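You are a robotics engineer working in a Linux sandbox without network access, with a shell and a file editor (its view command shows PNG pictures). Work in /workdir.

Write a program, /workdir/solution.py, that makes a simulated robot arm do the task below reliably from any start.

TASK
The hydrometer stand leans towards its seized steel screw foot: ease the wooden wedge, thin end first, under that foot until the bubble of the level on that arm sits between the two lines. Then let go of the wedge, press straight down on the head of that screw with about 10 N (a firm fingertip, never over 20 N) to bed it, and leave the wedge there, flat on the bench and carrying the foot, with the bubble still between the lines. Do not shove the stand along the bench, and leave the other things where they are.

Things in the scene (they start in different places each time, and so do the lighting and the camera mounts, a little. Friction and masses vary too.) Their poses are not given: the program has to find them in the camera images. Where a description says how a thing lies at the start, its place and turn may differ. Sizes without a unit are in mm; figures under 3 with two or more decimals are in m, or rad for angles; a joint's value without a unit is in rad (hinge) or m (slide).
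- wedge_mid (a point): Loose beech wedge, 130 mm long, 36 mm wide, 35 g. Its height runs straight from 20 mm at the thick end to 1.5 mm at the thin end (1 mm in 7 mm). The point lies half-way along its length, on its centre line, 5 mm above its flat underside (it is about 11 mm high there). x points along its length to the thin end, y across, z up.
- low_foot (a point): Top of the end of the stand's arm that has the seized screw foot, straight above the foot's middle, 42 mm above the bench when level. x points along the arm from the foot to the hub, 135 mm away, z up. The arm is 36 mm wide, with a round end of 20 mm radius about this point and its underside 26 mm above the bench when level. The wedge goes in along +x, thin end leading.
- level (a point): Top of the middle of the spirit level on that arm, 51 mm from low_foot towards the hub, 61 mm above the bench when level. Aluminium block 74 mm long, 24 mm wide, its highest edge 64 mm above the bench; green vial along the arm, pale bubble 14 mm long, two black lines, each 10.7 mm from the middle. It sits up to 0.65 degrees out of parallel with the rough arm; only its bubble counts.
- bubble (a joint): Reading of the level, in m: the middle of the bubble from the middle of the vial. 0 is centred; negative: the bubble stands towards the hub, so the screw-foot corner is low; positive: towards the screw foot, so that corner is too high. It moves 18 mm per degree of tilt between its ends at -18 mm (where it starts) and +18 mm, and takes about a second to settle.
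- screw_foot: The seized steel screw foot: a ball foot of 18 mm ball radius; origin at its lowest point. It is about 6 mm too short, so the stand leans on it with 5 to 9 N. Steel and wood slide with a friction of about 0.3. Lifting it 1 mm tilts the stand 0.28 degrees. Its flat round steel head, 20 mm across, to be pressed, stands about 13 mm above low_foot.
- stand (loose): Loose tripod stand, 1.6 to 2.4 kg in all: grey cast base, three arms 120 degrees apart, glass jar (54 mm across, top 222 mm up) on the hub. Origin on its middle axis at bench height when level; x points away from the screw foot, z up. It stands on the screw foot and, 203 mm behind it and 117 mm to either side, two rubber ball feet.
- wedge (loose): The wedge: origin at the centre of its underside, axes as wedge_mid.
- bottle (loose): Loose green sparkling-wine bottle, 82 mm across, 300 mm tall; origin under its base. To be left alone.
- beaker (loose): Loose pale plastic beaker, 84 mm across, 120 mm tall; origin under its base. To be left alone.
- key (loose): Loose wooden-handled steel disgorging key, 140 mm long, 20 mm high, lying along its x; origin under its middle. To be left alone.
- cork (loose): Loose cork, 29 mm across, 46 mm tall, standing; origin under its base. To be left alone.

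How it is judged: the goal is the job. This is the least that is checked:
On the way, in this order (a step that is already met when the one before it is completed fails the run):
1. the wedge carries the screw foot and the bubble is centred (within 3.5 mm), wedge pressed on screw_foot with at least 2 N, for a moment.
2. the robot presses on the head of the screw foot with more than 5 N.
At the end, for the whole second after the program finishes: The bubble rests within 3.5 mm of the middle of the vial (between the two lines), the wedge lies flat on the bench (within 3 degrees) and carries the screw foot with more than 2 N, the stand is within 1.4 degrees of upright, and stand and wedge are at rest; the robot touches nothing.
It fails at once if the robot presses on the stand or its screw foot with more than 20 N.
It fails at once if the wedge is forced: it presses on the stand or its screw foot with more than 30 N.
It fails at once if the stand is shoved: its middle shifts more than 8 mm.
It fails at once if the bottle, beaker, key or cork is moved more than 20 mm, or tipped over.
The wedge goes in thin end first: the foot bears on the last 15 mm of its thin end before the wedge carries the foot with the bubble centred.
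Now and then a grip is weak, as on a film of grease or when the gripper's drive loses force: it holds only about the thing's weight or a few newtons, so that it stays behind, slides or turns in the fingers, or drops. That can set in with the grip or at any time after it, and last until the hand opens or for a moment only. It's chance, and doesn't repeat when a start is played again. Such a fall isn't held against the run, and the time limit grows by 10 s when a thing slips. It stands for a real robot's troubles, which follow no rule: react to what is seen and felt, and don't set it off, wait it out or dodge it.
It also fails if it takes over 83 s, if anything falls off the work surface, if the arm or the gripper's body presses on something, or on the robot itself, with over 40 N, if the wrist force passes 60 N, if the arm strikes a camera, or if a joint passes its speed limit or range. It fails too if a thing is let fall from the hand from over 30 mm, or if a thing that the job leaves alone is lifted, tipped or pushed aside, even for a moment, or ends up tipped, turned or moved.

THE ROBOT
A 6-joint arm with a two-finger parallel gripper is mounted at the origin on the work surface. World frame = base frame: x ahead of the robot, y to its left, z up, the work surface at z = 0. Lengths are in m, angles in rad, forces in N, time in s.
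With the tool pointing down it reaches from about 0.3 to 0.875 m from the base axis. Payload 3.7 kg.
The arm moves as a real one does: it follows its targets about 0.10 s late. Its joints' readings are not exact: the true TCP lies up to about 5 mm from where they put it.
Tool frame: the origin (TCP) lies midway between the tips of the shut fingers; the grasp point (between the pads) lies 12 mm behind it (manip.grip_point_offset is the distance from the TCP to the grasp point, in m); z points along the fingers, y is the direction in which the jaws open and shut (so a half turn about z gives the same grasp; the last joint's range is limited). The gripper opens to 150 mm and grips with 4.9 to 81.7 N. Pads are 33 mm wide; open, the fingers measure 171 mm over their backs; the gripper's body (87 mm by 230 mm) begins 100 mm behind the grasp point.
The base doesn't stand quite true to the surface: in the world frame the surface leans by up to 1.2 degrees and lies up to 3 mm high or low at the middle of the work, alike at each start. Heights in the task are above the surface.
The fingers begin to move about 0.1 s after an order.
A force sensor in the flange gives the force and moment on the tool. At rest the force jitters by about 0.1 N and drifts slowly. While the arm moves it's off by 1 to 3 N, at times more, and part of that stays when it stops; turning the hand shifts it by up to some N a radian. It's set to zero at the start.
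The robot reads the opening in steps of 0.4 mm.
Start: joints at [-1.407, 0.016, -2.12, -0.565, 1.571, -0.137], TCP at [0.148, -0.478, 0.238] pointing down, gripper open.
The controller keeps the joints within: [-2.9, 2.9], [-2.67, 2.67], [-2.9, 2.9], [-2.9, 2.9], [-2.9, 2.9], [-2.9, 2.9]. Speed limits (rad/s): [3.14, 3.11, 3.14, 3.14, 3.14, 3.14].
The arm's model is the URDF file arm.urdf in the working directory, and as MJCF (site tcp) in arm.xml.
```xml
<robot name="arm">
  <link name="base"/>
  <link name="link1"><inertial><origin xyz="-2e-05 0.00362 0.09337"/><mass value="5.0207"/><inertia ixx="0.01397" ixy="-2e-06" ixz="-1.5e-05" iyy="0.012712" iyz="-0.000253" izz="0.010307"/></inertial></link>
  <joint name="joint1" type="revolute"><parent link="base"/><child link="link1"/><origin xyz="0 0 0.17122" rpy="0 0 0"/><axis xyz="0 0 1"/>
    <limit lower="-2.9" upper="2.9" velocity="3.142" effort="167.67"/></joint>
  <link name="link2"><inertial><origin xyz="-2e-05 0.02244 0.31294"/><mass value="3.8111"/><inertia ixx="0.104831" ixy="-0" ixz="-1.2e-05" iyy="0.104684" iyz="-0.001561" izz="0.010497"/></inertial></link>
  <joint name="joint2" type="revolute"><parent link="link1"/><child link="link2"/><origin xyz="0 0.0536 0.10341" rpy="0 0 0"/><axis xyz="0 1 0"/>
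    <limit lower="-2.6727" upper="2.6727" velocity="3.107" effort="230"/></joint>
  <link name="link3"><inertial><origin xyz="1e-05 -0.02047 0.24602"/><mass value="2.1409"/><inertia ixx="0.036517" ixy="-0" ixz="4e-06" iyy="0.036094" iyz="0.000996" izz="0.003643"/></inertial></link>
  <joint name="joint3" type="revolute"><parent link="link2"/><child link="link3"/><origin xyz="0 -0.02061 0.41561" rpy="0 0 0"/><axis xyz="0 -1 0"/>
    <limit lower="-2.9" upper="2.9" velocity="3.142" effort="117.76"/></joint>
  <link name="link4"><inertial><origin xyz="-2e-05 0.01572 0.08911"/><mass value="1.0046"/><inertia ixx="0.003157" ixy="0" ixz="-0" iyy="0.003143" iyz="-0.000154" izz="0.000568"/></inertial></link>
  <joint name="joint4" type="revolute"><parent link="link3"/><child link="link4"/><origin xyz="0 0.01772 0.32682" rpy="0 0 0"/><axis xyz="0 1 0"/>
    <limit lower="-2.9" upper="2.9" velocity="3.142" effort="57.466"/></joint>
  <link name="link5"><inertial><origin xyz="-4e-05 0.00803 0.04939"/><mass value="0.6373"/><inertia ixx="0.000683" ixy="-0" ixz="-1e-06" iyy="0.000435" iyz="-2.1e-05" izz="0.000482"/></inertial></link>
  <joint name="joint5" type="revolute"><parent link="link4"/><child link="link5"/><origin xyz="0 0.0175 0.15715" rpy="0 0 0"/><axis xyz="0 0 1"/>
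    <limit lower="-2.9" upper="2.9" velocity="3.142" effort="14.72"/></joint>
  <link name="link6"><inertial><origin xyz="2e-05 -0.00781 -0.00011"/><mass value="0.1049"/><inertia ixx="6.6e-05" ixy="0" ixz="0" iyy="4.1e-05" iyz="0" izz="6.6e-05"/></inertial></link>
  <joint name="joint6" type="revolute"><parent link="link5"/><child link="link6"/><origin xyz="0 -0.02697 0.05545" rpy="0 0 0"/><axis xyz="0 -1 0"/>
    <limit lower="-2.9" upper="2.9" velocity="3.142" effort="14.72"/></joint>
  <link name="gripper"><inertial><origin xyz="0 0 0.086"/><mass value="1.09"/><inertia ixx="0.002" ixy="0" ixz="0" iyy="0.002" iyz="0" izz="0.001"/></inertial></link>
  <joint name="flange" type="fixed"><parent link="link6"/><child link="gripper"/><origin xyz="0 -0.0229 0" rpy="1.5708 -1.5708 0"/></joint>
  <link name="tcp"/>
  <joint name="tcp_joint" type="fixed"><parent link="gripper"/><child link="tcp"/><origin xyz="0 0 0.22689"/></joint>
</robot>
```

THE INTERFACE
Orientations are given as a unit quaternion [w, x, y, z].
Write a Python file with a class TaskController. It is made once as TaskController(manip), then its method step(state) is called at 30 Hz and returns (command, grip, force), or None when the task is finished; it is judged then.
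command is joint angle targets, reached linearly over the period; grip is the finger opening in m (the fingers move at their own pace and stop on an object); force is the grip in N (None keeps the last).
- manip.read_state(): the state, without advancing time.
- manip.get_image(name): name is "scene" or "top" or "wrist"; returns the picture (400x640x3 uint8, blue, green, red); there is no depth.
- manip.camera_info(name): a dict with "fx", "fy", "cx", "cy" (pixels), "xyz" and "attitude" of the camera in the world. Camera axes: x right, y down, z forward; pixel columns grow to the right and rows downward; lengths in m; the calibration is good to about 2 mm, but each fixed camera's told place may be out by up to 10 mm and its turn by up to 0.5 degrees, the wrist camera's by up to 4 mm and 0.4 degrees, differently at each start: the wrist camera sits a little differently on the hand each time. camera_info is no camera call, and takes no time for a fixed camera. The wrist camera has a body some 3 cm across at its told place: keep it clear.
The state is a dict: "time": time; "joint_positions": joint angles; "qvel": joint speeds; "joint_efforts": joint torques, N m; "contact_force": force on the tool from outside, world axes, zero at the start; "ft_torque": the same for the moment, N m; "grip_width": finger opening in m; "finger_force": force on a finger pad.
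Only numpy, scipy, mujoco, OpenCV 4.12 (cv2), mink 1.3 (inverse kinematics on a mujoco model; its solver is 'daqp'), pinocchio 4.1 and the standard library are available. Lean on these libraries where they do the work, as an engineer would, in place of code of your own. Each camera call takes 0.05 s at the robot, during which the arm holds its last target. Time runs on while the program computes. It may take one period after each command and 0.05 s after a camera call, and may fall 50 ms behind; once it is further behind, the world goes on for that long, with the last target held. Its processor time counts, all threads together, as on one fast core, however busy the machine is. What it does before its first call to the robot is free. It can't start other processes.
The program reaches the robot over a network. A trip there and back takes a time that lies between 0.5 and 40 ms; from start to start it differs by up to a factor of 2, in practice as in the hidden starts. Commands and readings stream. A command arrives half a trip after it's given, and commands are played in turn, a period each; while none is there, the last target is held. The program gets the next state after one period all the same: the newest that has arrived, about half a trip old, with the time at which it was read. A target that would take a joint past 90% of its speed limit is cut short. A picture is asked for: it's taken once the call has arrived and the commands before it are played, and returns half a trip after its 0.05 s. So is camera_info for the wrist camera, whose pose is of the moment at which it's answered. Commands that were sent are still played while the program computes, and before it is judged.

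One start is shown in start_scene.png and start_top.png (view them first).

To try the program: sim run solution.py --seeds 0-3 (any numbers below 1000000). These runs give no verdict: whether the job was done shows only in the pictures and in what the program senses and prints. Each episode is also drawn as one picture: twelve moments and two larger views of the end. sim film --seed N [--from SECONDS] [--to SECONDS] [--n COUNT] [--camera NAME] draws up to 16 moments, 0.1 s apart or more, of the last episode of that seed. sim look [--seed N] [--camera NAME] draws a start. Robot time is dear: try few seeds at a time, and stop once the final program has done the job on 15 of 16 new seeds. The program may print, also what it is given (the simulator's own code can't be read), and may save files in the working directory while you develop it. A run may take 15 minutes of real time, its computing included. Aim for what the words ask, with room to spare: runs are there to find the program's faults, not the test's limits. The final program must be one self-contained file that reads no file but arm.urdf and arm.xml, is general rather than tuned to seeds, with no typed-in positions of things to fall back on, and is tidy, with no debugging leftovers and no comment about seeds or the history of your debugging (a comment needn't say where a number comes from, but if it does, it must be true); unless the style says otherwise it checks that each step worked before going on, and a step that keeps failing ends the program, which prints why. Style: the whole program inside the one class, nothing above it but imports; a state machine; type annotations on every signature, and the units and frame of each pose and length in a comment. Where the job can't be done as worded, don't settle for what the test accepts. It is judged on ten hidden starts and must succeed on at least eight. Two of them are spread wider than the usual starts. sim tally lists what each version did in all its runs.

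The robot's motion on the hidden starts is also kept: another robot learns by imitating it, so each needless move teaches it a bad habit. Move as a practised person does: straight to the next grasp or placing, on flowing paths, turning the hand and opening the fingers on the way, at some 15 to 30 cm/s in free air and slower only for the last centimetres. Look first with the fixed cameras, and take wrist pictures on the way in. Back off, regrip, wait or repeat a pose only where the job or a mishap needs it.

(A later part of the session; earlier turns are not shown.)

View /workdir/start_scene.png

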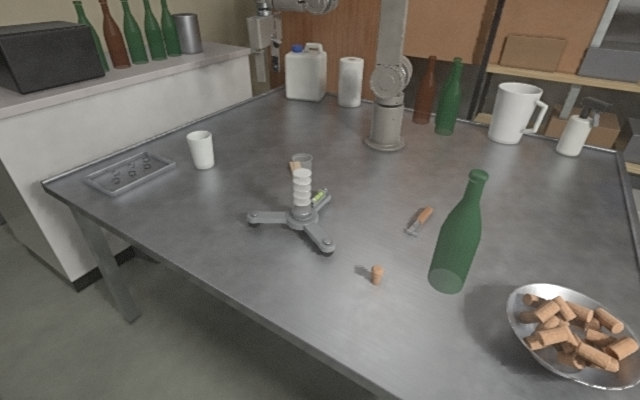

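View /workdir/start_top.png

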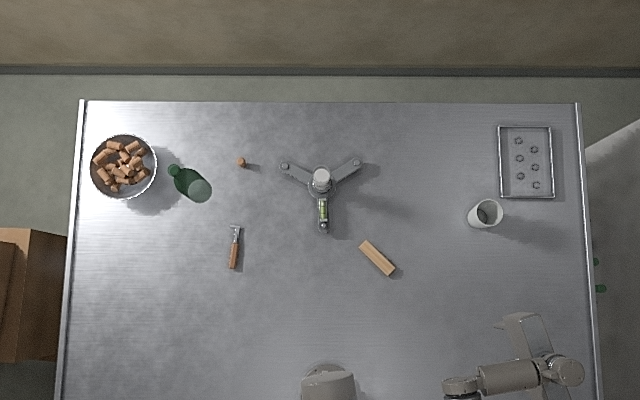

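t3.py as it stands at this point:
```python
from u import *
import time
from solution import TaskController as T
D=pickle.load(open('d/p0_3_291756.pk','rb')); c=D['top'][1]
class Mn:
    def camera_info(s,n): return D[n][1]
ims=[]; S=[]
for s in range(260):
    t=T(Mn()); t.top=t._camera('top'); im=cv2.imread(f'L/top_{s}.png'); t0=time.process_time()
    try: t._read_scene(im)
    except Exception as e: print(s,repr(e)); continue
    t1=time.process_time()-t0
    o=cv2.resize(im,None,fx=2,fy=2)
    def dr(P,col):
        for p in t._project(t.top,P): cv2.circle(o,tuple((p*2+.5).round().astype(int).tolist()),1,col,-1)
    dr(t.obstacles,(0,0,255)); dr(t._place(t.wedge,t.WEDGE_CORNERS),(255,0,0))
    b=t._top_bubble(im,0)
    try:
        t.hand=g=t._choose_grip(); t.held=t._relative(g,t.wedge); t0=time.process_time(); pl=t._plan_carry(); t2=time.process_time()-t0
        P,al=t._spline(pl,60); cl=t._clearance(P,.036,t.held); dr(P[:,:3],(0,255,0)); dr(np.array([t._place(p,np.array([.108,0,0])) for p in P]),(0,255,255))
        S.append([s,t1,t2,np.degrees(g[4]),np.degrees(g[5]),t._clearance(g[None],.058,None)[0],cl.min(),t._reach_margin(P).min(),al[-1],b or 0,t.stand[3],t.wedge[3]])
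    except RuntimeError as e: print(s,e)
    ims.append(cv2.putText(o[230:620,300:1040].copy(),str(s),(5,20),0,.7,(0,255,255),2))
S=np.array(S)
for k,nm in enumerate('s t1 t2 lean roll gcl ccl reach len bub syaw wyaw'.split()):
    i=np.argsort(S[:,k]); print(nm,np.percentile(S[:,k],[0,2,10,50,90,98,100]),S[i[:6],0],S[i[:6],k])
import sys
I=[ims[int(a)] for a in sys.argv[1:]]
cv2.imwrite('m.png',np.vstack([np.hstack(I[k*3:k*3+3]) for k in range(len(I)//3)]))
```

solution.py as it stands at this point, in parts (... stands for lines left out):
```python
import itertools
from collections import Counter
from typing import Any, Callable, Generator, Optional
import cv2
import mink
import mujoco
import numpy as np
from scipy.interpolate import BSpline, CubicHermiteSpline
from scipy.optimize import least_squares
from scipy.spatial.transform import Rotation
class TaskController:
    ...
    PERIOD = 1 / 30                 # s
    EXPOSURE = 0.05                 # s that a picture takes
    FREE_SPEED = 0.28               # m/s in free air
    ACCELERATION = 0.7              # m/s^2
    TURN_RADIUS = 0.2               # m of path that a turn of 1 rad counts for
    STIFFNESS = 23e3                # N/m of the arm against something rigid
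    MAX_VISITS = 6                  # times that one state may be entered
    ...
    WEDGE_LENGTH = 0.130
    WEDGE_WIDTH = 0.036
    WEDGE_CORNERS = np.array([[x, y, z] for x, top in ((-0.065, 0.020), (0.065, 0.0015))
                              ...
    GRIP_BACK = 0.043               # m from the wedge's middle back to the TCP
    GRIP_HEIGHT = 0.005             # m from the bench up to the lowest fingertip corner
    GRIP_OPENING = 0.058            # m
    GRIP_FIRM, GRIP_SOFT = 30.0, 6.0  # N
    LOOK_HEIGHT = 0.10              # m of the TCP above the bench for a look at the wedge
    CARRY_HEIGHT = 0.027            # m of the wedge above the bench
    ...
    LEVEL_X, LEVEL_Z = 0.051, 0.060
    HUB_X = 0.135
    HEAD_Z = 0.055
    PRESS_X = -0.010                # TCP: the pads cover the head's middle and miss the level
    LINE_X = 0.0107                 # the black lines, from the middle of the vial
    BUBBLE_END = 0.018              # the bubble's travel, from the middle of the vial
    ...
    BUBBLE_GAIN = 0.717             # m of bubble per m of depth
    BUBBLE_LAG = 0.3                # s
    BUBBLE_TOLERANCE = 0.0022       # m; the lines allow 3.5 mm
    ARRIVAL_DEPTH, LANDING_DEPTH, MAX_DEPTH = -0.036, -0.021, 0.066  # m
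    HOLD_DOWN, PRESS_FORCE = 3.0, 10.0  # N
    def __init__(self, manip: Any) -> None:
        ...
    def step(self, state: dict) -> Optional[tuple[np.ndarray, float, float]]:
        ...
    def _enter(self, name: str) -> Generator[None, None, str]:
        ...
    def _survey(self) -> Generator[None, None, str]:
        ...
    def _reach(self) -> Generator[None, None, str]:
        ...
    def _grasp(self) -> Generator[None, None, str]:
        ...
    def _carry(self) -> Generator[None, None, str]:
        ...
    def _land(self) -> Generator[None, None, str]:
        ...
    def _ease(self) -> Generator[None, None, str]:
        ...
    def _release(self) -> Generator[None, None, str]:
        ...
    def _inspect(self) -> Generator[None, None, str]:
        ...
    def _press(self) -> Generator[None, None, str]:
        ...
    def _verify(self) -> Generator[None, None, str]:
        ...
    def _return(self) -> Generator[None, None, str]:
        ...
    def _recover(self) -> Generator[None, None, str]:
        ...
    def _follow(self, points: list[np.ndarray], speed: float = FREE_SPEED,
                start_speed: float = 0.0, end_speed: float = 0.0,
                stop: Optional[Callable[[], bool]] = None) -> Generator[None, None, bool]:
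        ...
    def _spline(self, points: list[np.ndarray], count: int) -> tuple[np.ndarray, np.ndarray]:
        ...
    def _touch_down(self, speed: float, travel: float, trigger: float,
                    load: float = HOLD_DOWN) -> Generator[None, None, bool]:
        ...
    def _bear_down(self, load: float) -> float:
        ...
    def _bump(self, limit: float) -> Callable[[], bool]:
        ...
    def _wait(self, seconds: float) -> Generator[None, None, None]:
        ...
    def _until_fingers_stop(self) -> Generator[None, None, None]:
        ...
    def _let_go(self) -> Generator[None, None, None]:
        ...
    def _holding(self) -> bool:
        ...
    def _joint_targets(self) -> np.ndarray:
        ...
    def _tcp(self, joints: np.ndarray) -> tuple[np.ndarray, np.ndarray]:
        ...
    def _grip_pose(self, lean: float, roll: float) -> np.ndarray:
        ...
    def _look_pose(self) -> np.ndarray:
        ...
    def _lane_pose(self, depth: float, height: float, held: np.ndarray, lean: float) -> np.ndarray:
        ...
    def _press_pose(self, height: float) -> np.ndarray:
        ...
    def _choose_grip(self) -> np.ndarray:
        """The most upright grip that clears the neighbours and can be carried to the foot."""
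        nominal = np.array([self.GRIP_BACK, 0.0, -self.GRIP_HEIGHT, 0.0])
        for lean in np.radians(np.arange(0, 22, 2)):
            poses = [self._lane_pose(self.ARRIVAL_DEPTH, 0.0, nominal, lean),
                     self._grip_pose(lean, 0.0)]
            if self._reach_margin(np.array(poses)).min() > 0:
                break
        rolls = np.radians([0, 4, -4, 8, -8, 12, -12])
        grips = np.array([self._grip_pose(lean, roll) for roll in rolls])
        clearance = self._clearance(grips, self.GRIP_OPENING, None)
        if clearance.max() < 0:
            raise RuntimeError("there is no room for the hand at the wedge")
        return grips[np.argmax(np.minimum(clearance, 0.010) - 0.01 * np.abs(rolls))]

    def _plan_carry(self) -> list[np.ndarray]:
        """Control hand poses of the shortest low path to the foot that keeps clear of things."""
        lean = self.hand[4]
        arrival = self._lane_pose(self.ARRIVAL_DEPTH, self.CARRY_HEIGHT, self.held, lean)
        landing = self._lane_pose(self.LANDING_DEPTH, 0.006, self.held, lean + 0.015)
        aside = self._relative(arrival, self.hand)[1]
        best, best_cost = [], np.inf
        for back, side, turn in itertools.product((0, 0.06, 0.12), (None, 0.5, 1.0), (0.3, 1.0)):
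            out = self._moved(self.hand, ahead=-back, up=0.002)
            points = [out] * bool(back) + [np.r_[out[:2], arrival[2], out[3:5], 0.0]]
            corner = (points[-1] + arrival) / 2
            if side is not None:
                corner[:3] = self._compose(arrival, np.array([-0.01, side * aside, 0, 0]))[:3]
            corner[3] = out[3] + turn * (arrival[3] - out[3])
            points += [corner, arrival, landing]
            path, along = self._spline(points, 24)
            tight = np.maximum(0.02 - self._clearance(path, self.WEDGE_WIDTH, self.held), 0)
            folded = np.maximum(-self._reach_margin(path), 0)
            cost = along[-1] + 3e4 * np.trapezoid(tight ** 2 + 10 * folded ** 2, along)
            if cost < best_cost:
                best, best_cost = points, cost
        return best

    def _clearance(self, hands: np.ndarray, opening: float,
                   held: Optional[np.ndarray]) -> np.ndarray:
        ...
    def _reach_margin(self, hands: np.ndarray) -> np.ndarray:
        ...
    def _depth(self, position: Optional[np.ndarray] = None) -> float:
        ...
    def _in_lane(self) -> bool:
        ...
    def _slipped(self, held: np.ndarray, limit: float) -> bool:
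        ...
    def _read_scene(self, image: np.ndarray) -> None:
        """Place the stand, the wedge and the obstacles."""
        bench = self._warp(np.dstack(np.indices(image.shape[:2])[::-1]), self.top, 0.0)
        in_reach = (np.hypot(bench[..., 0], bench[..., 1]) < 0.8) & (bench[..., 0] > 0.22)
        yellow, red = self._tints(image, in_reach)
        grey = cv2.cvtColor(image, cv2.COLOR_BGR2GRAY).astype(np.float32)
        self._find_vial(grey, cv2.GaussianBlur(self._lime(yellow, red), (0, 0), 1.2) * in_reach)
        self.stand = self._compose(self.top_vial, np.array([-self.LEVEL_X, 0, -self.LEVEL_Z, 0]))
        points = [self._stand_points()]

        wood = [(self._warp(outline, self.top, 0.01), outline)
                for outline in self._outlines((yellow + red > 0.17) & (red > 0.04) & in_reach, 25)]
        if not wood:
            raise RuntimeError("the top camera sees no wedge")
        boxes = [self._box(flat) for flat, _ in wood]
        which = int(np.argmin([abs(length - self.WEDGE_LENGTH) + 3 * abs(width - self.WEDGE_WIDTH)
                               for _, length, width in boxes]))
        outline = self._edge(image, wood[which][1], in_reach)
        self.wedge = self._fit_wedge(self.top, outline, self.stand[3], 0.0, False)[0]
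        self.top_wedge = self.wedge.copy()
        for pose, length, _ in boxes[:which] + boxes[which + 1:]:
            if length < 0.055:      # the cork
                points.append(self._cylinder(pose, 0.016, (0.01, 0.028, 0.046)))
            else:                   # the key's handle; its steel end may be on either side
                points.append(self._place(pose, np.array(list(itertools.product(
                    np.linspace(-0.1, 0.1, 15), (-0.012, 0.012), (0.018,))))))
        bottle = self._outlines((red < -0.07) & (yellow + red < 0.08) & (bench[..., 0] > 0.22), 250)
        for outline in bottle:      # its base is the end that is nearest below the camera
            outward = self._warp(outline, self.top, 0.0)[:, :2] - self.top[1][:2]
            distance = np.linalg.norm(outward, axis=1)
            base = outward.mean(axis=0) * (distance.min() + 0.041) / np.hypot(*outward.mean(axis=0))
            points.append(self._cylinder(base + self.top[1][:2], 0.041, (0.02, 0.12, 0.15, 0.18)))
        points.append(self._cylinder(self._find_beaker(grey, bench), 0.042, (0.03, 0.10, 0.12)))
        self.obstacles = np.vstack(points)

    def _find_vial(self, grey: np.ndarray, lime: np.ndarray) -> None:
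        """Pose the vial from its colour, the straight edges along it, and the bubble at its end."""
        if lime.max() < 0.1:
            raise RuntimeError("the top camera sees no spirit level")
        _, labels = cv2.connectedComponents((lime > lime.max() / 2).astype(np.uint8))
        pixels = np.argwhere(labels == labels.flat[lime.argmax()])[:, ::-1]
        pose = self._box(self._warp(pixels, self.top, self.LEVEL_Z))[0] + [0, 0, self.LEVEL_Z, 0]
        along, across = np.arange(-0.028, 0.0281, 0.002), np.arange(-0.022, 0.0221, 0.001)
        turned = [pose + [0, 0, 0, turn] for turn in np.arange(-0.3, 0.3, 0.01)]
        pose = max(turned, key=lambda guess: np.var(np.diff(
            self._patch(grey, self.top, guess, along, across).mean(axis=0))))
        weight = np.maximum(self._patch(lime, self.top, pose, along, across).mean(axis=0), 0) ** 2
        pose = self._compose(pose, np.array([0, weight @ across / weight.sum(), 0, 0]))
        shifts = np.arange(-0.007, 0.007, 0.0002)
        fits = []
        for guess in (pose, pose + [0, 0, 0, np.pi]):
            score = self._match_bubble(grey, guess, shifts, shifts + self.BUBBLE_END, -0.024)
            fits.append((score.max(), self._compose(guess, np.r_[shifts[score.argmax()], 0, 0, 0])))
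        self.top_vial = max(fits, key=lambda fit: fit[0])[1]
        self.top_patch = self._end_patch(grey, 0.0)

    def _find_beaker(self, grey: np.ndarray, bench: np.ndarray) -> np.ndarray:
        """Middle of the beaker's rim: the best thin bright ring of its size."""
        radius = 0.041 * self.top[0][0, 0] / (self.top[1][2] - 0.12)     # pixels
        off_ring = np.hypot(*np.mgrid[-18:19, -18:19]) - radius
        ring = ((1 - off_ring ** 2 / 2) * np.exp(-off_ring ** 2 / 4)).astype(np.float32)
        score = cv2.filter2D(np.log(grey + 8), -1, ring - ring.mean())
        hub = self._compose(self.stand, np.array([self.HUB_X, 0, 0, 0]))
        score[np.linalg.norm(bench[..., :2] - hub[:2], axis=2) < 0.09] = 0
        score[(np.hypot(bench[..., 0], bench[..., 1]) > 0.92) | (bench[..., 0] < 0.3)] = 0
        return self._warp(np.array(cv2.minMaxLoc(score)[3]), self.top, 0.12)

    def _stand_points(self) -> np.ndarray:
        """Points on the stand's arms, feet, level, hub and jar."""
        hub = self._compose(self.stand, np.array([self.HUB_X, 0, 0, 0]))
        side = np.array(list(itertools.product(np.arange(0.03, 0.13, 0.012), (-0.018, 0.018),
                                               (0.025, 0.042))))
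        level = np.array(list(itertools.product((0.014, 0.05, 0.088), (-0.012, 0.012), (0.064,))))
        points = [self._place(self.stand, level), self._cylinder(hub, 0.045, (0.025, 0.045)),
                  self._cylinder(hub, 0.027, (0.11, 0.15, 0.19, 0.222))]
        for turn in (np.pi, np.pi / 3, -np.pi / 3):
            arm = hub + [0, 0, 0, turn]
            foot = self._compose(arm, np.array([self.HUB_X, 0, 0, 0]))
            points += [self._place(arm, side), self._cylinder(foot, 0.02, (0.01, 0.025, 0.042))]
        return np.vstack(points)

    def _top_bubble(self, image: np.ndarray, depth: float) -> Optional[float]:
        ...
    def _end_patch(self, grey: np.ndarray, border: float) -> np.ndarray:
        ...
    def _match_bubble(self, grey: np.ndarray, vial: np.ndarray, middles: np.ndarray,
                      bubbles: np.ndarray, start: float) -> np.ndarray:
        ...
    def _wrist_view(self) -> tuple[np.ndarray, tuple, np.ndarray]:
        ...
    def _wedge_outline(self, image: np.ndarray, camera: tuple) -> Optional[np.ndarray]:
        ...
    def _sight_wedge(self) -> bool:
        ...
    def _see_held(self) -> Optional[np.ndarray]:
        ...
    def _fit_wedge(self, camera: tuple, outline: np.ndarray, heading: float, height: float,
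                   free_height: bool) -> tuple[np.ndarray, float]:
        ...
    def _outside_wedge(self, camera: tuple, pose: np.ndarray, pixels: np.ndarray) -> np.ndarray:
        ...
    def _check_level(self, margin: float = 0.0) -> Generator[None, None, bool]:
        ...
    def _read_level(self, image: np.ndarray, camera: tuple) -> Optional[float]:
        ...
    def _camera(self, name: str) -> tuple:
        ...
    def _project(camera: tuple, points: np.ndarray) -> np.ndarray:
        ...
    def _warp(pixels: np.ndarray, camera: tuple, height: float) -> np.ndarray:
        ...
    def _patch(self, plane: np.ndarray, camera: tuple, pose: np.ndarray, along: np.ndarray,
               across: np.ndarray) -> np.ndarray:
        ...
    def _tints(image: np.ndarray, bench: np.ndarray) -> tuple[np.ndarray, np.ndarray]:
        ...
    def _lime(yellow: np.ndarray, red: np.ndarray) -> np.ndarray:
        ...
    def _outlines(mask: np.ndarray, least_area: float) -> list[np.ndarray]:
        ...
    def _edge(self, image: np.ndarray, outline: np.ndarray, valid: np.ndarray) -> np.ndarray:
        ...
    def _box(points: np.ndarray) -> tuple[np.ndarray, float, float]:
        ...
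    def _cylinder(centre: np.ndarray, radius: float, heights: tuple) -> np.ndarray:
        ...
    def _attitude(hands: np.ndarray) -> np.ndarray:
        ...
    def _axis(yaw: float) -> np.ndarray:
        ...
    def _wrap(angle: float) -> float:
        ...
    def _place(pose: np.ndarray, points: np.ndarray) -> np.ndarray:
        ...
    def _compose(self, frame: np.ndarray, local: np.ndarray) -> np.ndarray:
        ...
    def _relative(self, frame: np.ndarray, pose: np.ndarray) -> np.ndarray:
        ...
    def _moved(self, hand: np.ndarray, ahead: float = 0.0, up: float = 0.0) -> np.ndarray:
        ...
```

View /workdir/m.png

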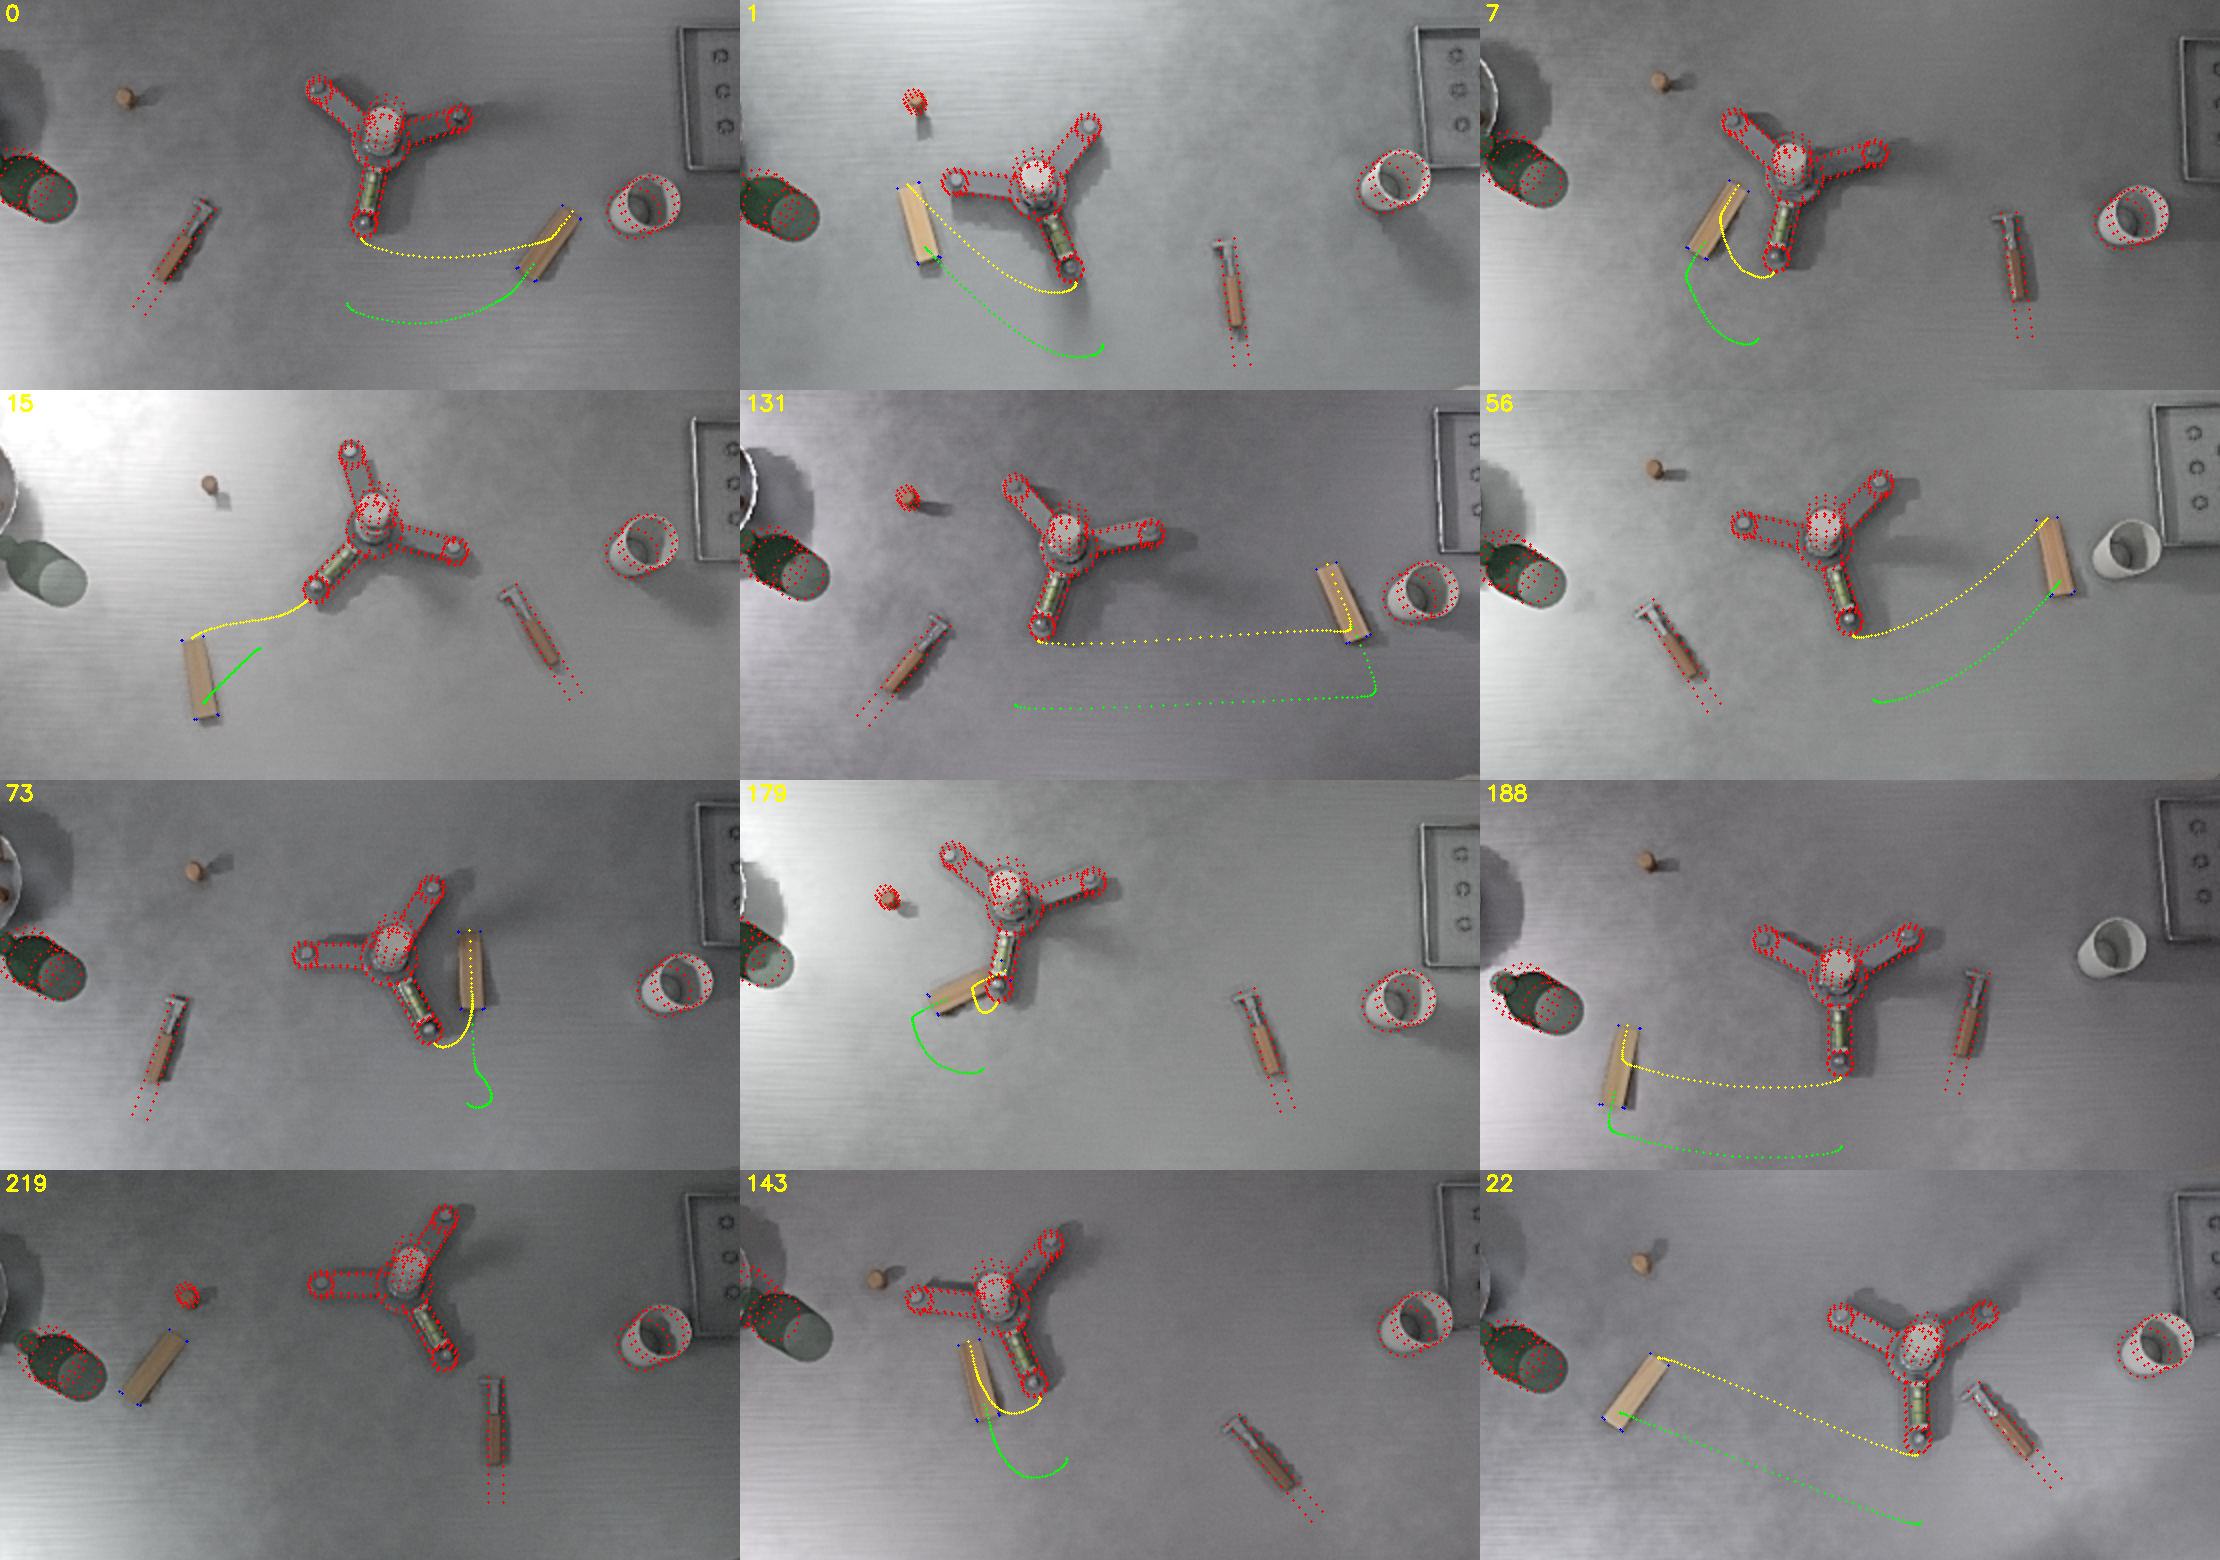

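```bash
cd /workdir; cat > ed.py <<'E'
def rep(*pairs):
    s=open('solution.py').read()
    for a,b in zip(pairs[::2],pairs[1::2]):
        assert s.count(a)==1,(s.count(a),a)
        s=s.replace(a,b)
    open('solution.py','w').write(s)
def between(a,b,new):
    s=open('solution.py').read(); assert s.count(a)==1,a
    i=s.index(a); j=s.index(b,i)
    open('solution.py','w').write(s[:i]+new+s[j:])
E
cat > e1.py <<'E'
from ed import *
between('        for lean in np.radians(np.arange(0, 22, 2)):','    def _plan_carry','''        tilts = np.radians(list(itertools.product(range(-20, 21, 2), range(-12, 13, 4))))
        for_reach = np.array([self._lane_pose(self.ARRIVAL_DEPTH, 0.0, nominal, 0.0)] * len(tilts))
        for_reach[:, 4] = tilts[:, 0]
        grips = np.array([self._grip_pose(lean, roll) for lean, roll in tilts])
        grips = grips[np.minimum(self._reach_margin(for_reach), self._reach_margin(grips)) > 0]
        if not len(grips):
            raise RuntimeError("the wedge or the screw foot is too near the arm's base")
        clearance = self._clearance(grips, self.GRIP_OPENING, None)
        if clearance.max() < 0:
            raise RuntimeError("there is no room for the hand at the wedge")
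        tilt = 1.5 * np.abs(grips[:, 4]) + np.abs(grips[:, 5])
        return grips[np.argmax(np.minimum(clearance, 0.010) - 0.01 * tilt)]

''')
between('            path, along = self._spline(points, 24)','            if cost < best_cost','''            path, along = self._spline(points, 36)
            tight = np.maximum(0.016 - self._clearance(path, self.WEDGE_WIDTH, self.held), 0)
            tight[along > along[-1] - 0.02] = 0     # the landing is meant to be close
            folded = np.maximum(-self._reach_margin(path), 0)
            cost = along[-1] + 3e4 * np.trapezoid(tight ** 2 + 10 * folded ** 2, along)
''')
rep('bench[..., 1]) < 0.8) &','bench[..., 1]) < 0.9) &',
'''                               for _, length, width in boxes]))''','''                               + (np.hypot(*pose[:2]) > 0.8) for pose, length, width in boxes]))''',
'''            fits.append((score.max(), self._compose(guess, np.r_[shifts[score.argmax()], 0, 0, 0])))
''','''            jar = self._patch(grey, self.top, guess + [0, 0, 0.09, 0],
                              self.HUB_X - self.LEVEL_X + across / 2, across / 2)
            fits.append((score.max() + np.log(np.median(jar)),
                         self._compose(guess, np.r_[shifts[score.argmax()], 0, 0, 0])))
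''',
'''the straight edges along it, and the bubble at its end."""''','''its straight edges, and the bubble and pale jar ahead."""''')
between('        off_ring = np.hypot','        hub = self._compose(self.stand, np.array([self.HUB_X, 0, 0, 0]))\n        score','''        rows, columns = np.mgrid[-18:19, -18:19]
        off_ring = np.hypot(rows, columns) - radius
        ring = (1 - off_ring ** 2 / 2) * np.exp(-off_ring ** 2 / 4)
        sector = np.floor(np.arctan2(rows, columns) / (np.pi / 4)) % 8
        brightness, score = np.log(grey + 8), np.zeros_like(grey)
        for index in range(8):      # capped by sector, so that only a whole ring scores well
            arc = (ring - ring[sector == index].mean()) * (sector == index)
            score += np.minimum(cv2.filter2D(brightness, -1, arc.astype(np.float32)), 1.0)
''')
E
python3 e1.py; sed -i 's/t.stand\[3\],t.wedge\[3\]\])/t.stand[3],t.wedge[3],*t.obstacles[-60:,:2].mean(0),len(pl)])/; s/syaw wyaw/syaw wyaw bx by npts/' t3.py; OMP_NUM_THREADS=1 python3 t3.py 0 1 7 69 131 56 73 179 188 219 91 65
```

View /workdir/m.png

```text
s [  0.     5.18  25.9  129.5  233.1  253.82 259.  ] [0. 1. 2. 3. 4. 5.] [0. 1. 2. 3. 4. 5.]
t1 [0.0858 0.0868 0.0885 0.0922 0.1009 0.1075 0.1164] [103. 100.  18. 102.  99.  97.] [0.0858 0.0866 0.0867 0.0867 0.0868 0.0868]
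t2 [0.0119 0.0121 0.0129 0.0195 0.0419 0.0489 0.0574] [107. 102. 227. 108. 248. 241.] [0.0119 0.0119 0.012  0.012  0.012  0.0121]
lean [-8.  0.  0.  0.  6. 10. 20.] [207.  83. 256.  35.  37.  38.] [-8. -2.  0.  0.  0.  0.]
roll [-12.    -8.     0.     0.     0.     7.28  12.  ] [ 56. 131. 173. 166.  72. 234.] [-12. -12.  -8.  -8.  -8.  -8.]
gcl [0.0026 0.011  0.0221 0.0992 1.     1.     1.    ] [219.  56. 207.  83. 258.  72.] [0.0026 0.0087 0.0092 0.0105 0.0109 0.0109]
ccl [-0.0099 -0.0021  0.001   0.0011  0.0016  0.0017  0.0017] [219. 183. 148. 222. 179. 145.] [-0.0099 -0.0038 -0.0036 -0.0028 -0.0024 -0.0022]
reach [-0.0045 -0.0006  0.0043  0.0286  0.0888  0.1228  0.1723] [246. 225. 180. 244.  21.  58.] [-0.0045 -0.0018 -0.0016 -0.0011 -0.0011 -0.0008]
len [0.0904 0.1467 0.215  0.3266 0.4571 0.5836 0.6672] [102. 217. 168. 249. 106.  46.] [0.0904 0.11   0.1111 0.1134 0.1233 0.1457]
bub [-0.0192 -0.0188 -0.0184 -0.018  -0.0174 -0.017   0.    ] [189. 212. 248.  55. 124. 175.] [-0.0192 -0.019  -0.019  -0.0188 -0.0188 -0.0188]
syaw [-0.7842 -0.6475 -0.4107 -0.0366  0.3846  0.5482  0.7359] [ 15. 199.  52. 192. 144.  79.] [-0.7842 -0.7268 -0.7244 -0.7207 -0.6722 -0.6541]
wyaw [-1.115  -0.7362 -0.5567 -0.0011  0.5874  0.7597  0.9206] [179. 147. 230. 195.   9.  40.] [-1.115  -0.8653 -0.859  -0.8529 -0.812  -0.7384]
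bx [0.5106 0.5235 0.55   0.6001 0.648  0.6658 0.6823] [ 72.  58.   6. 215.  59. 179.] [0.5106 0.5138 0.5166 0.5167 0.5201 0.523 ]
by [-0.5629 -0.534  -0.5181 -0.4849 -0.4495 -0.4209  0.6104] [221.  81. 231. 209. 220.  35.] [-0.5629 -0.5443 -0.5396 -0.5346 -0.5342 -0.5342]
npts [4. 4. 4. 4. 5. 5. 5.] [180. 163. 164. 165. 166. 167.] [4. 4. 4. 4. 4. 4.]
```

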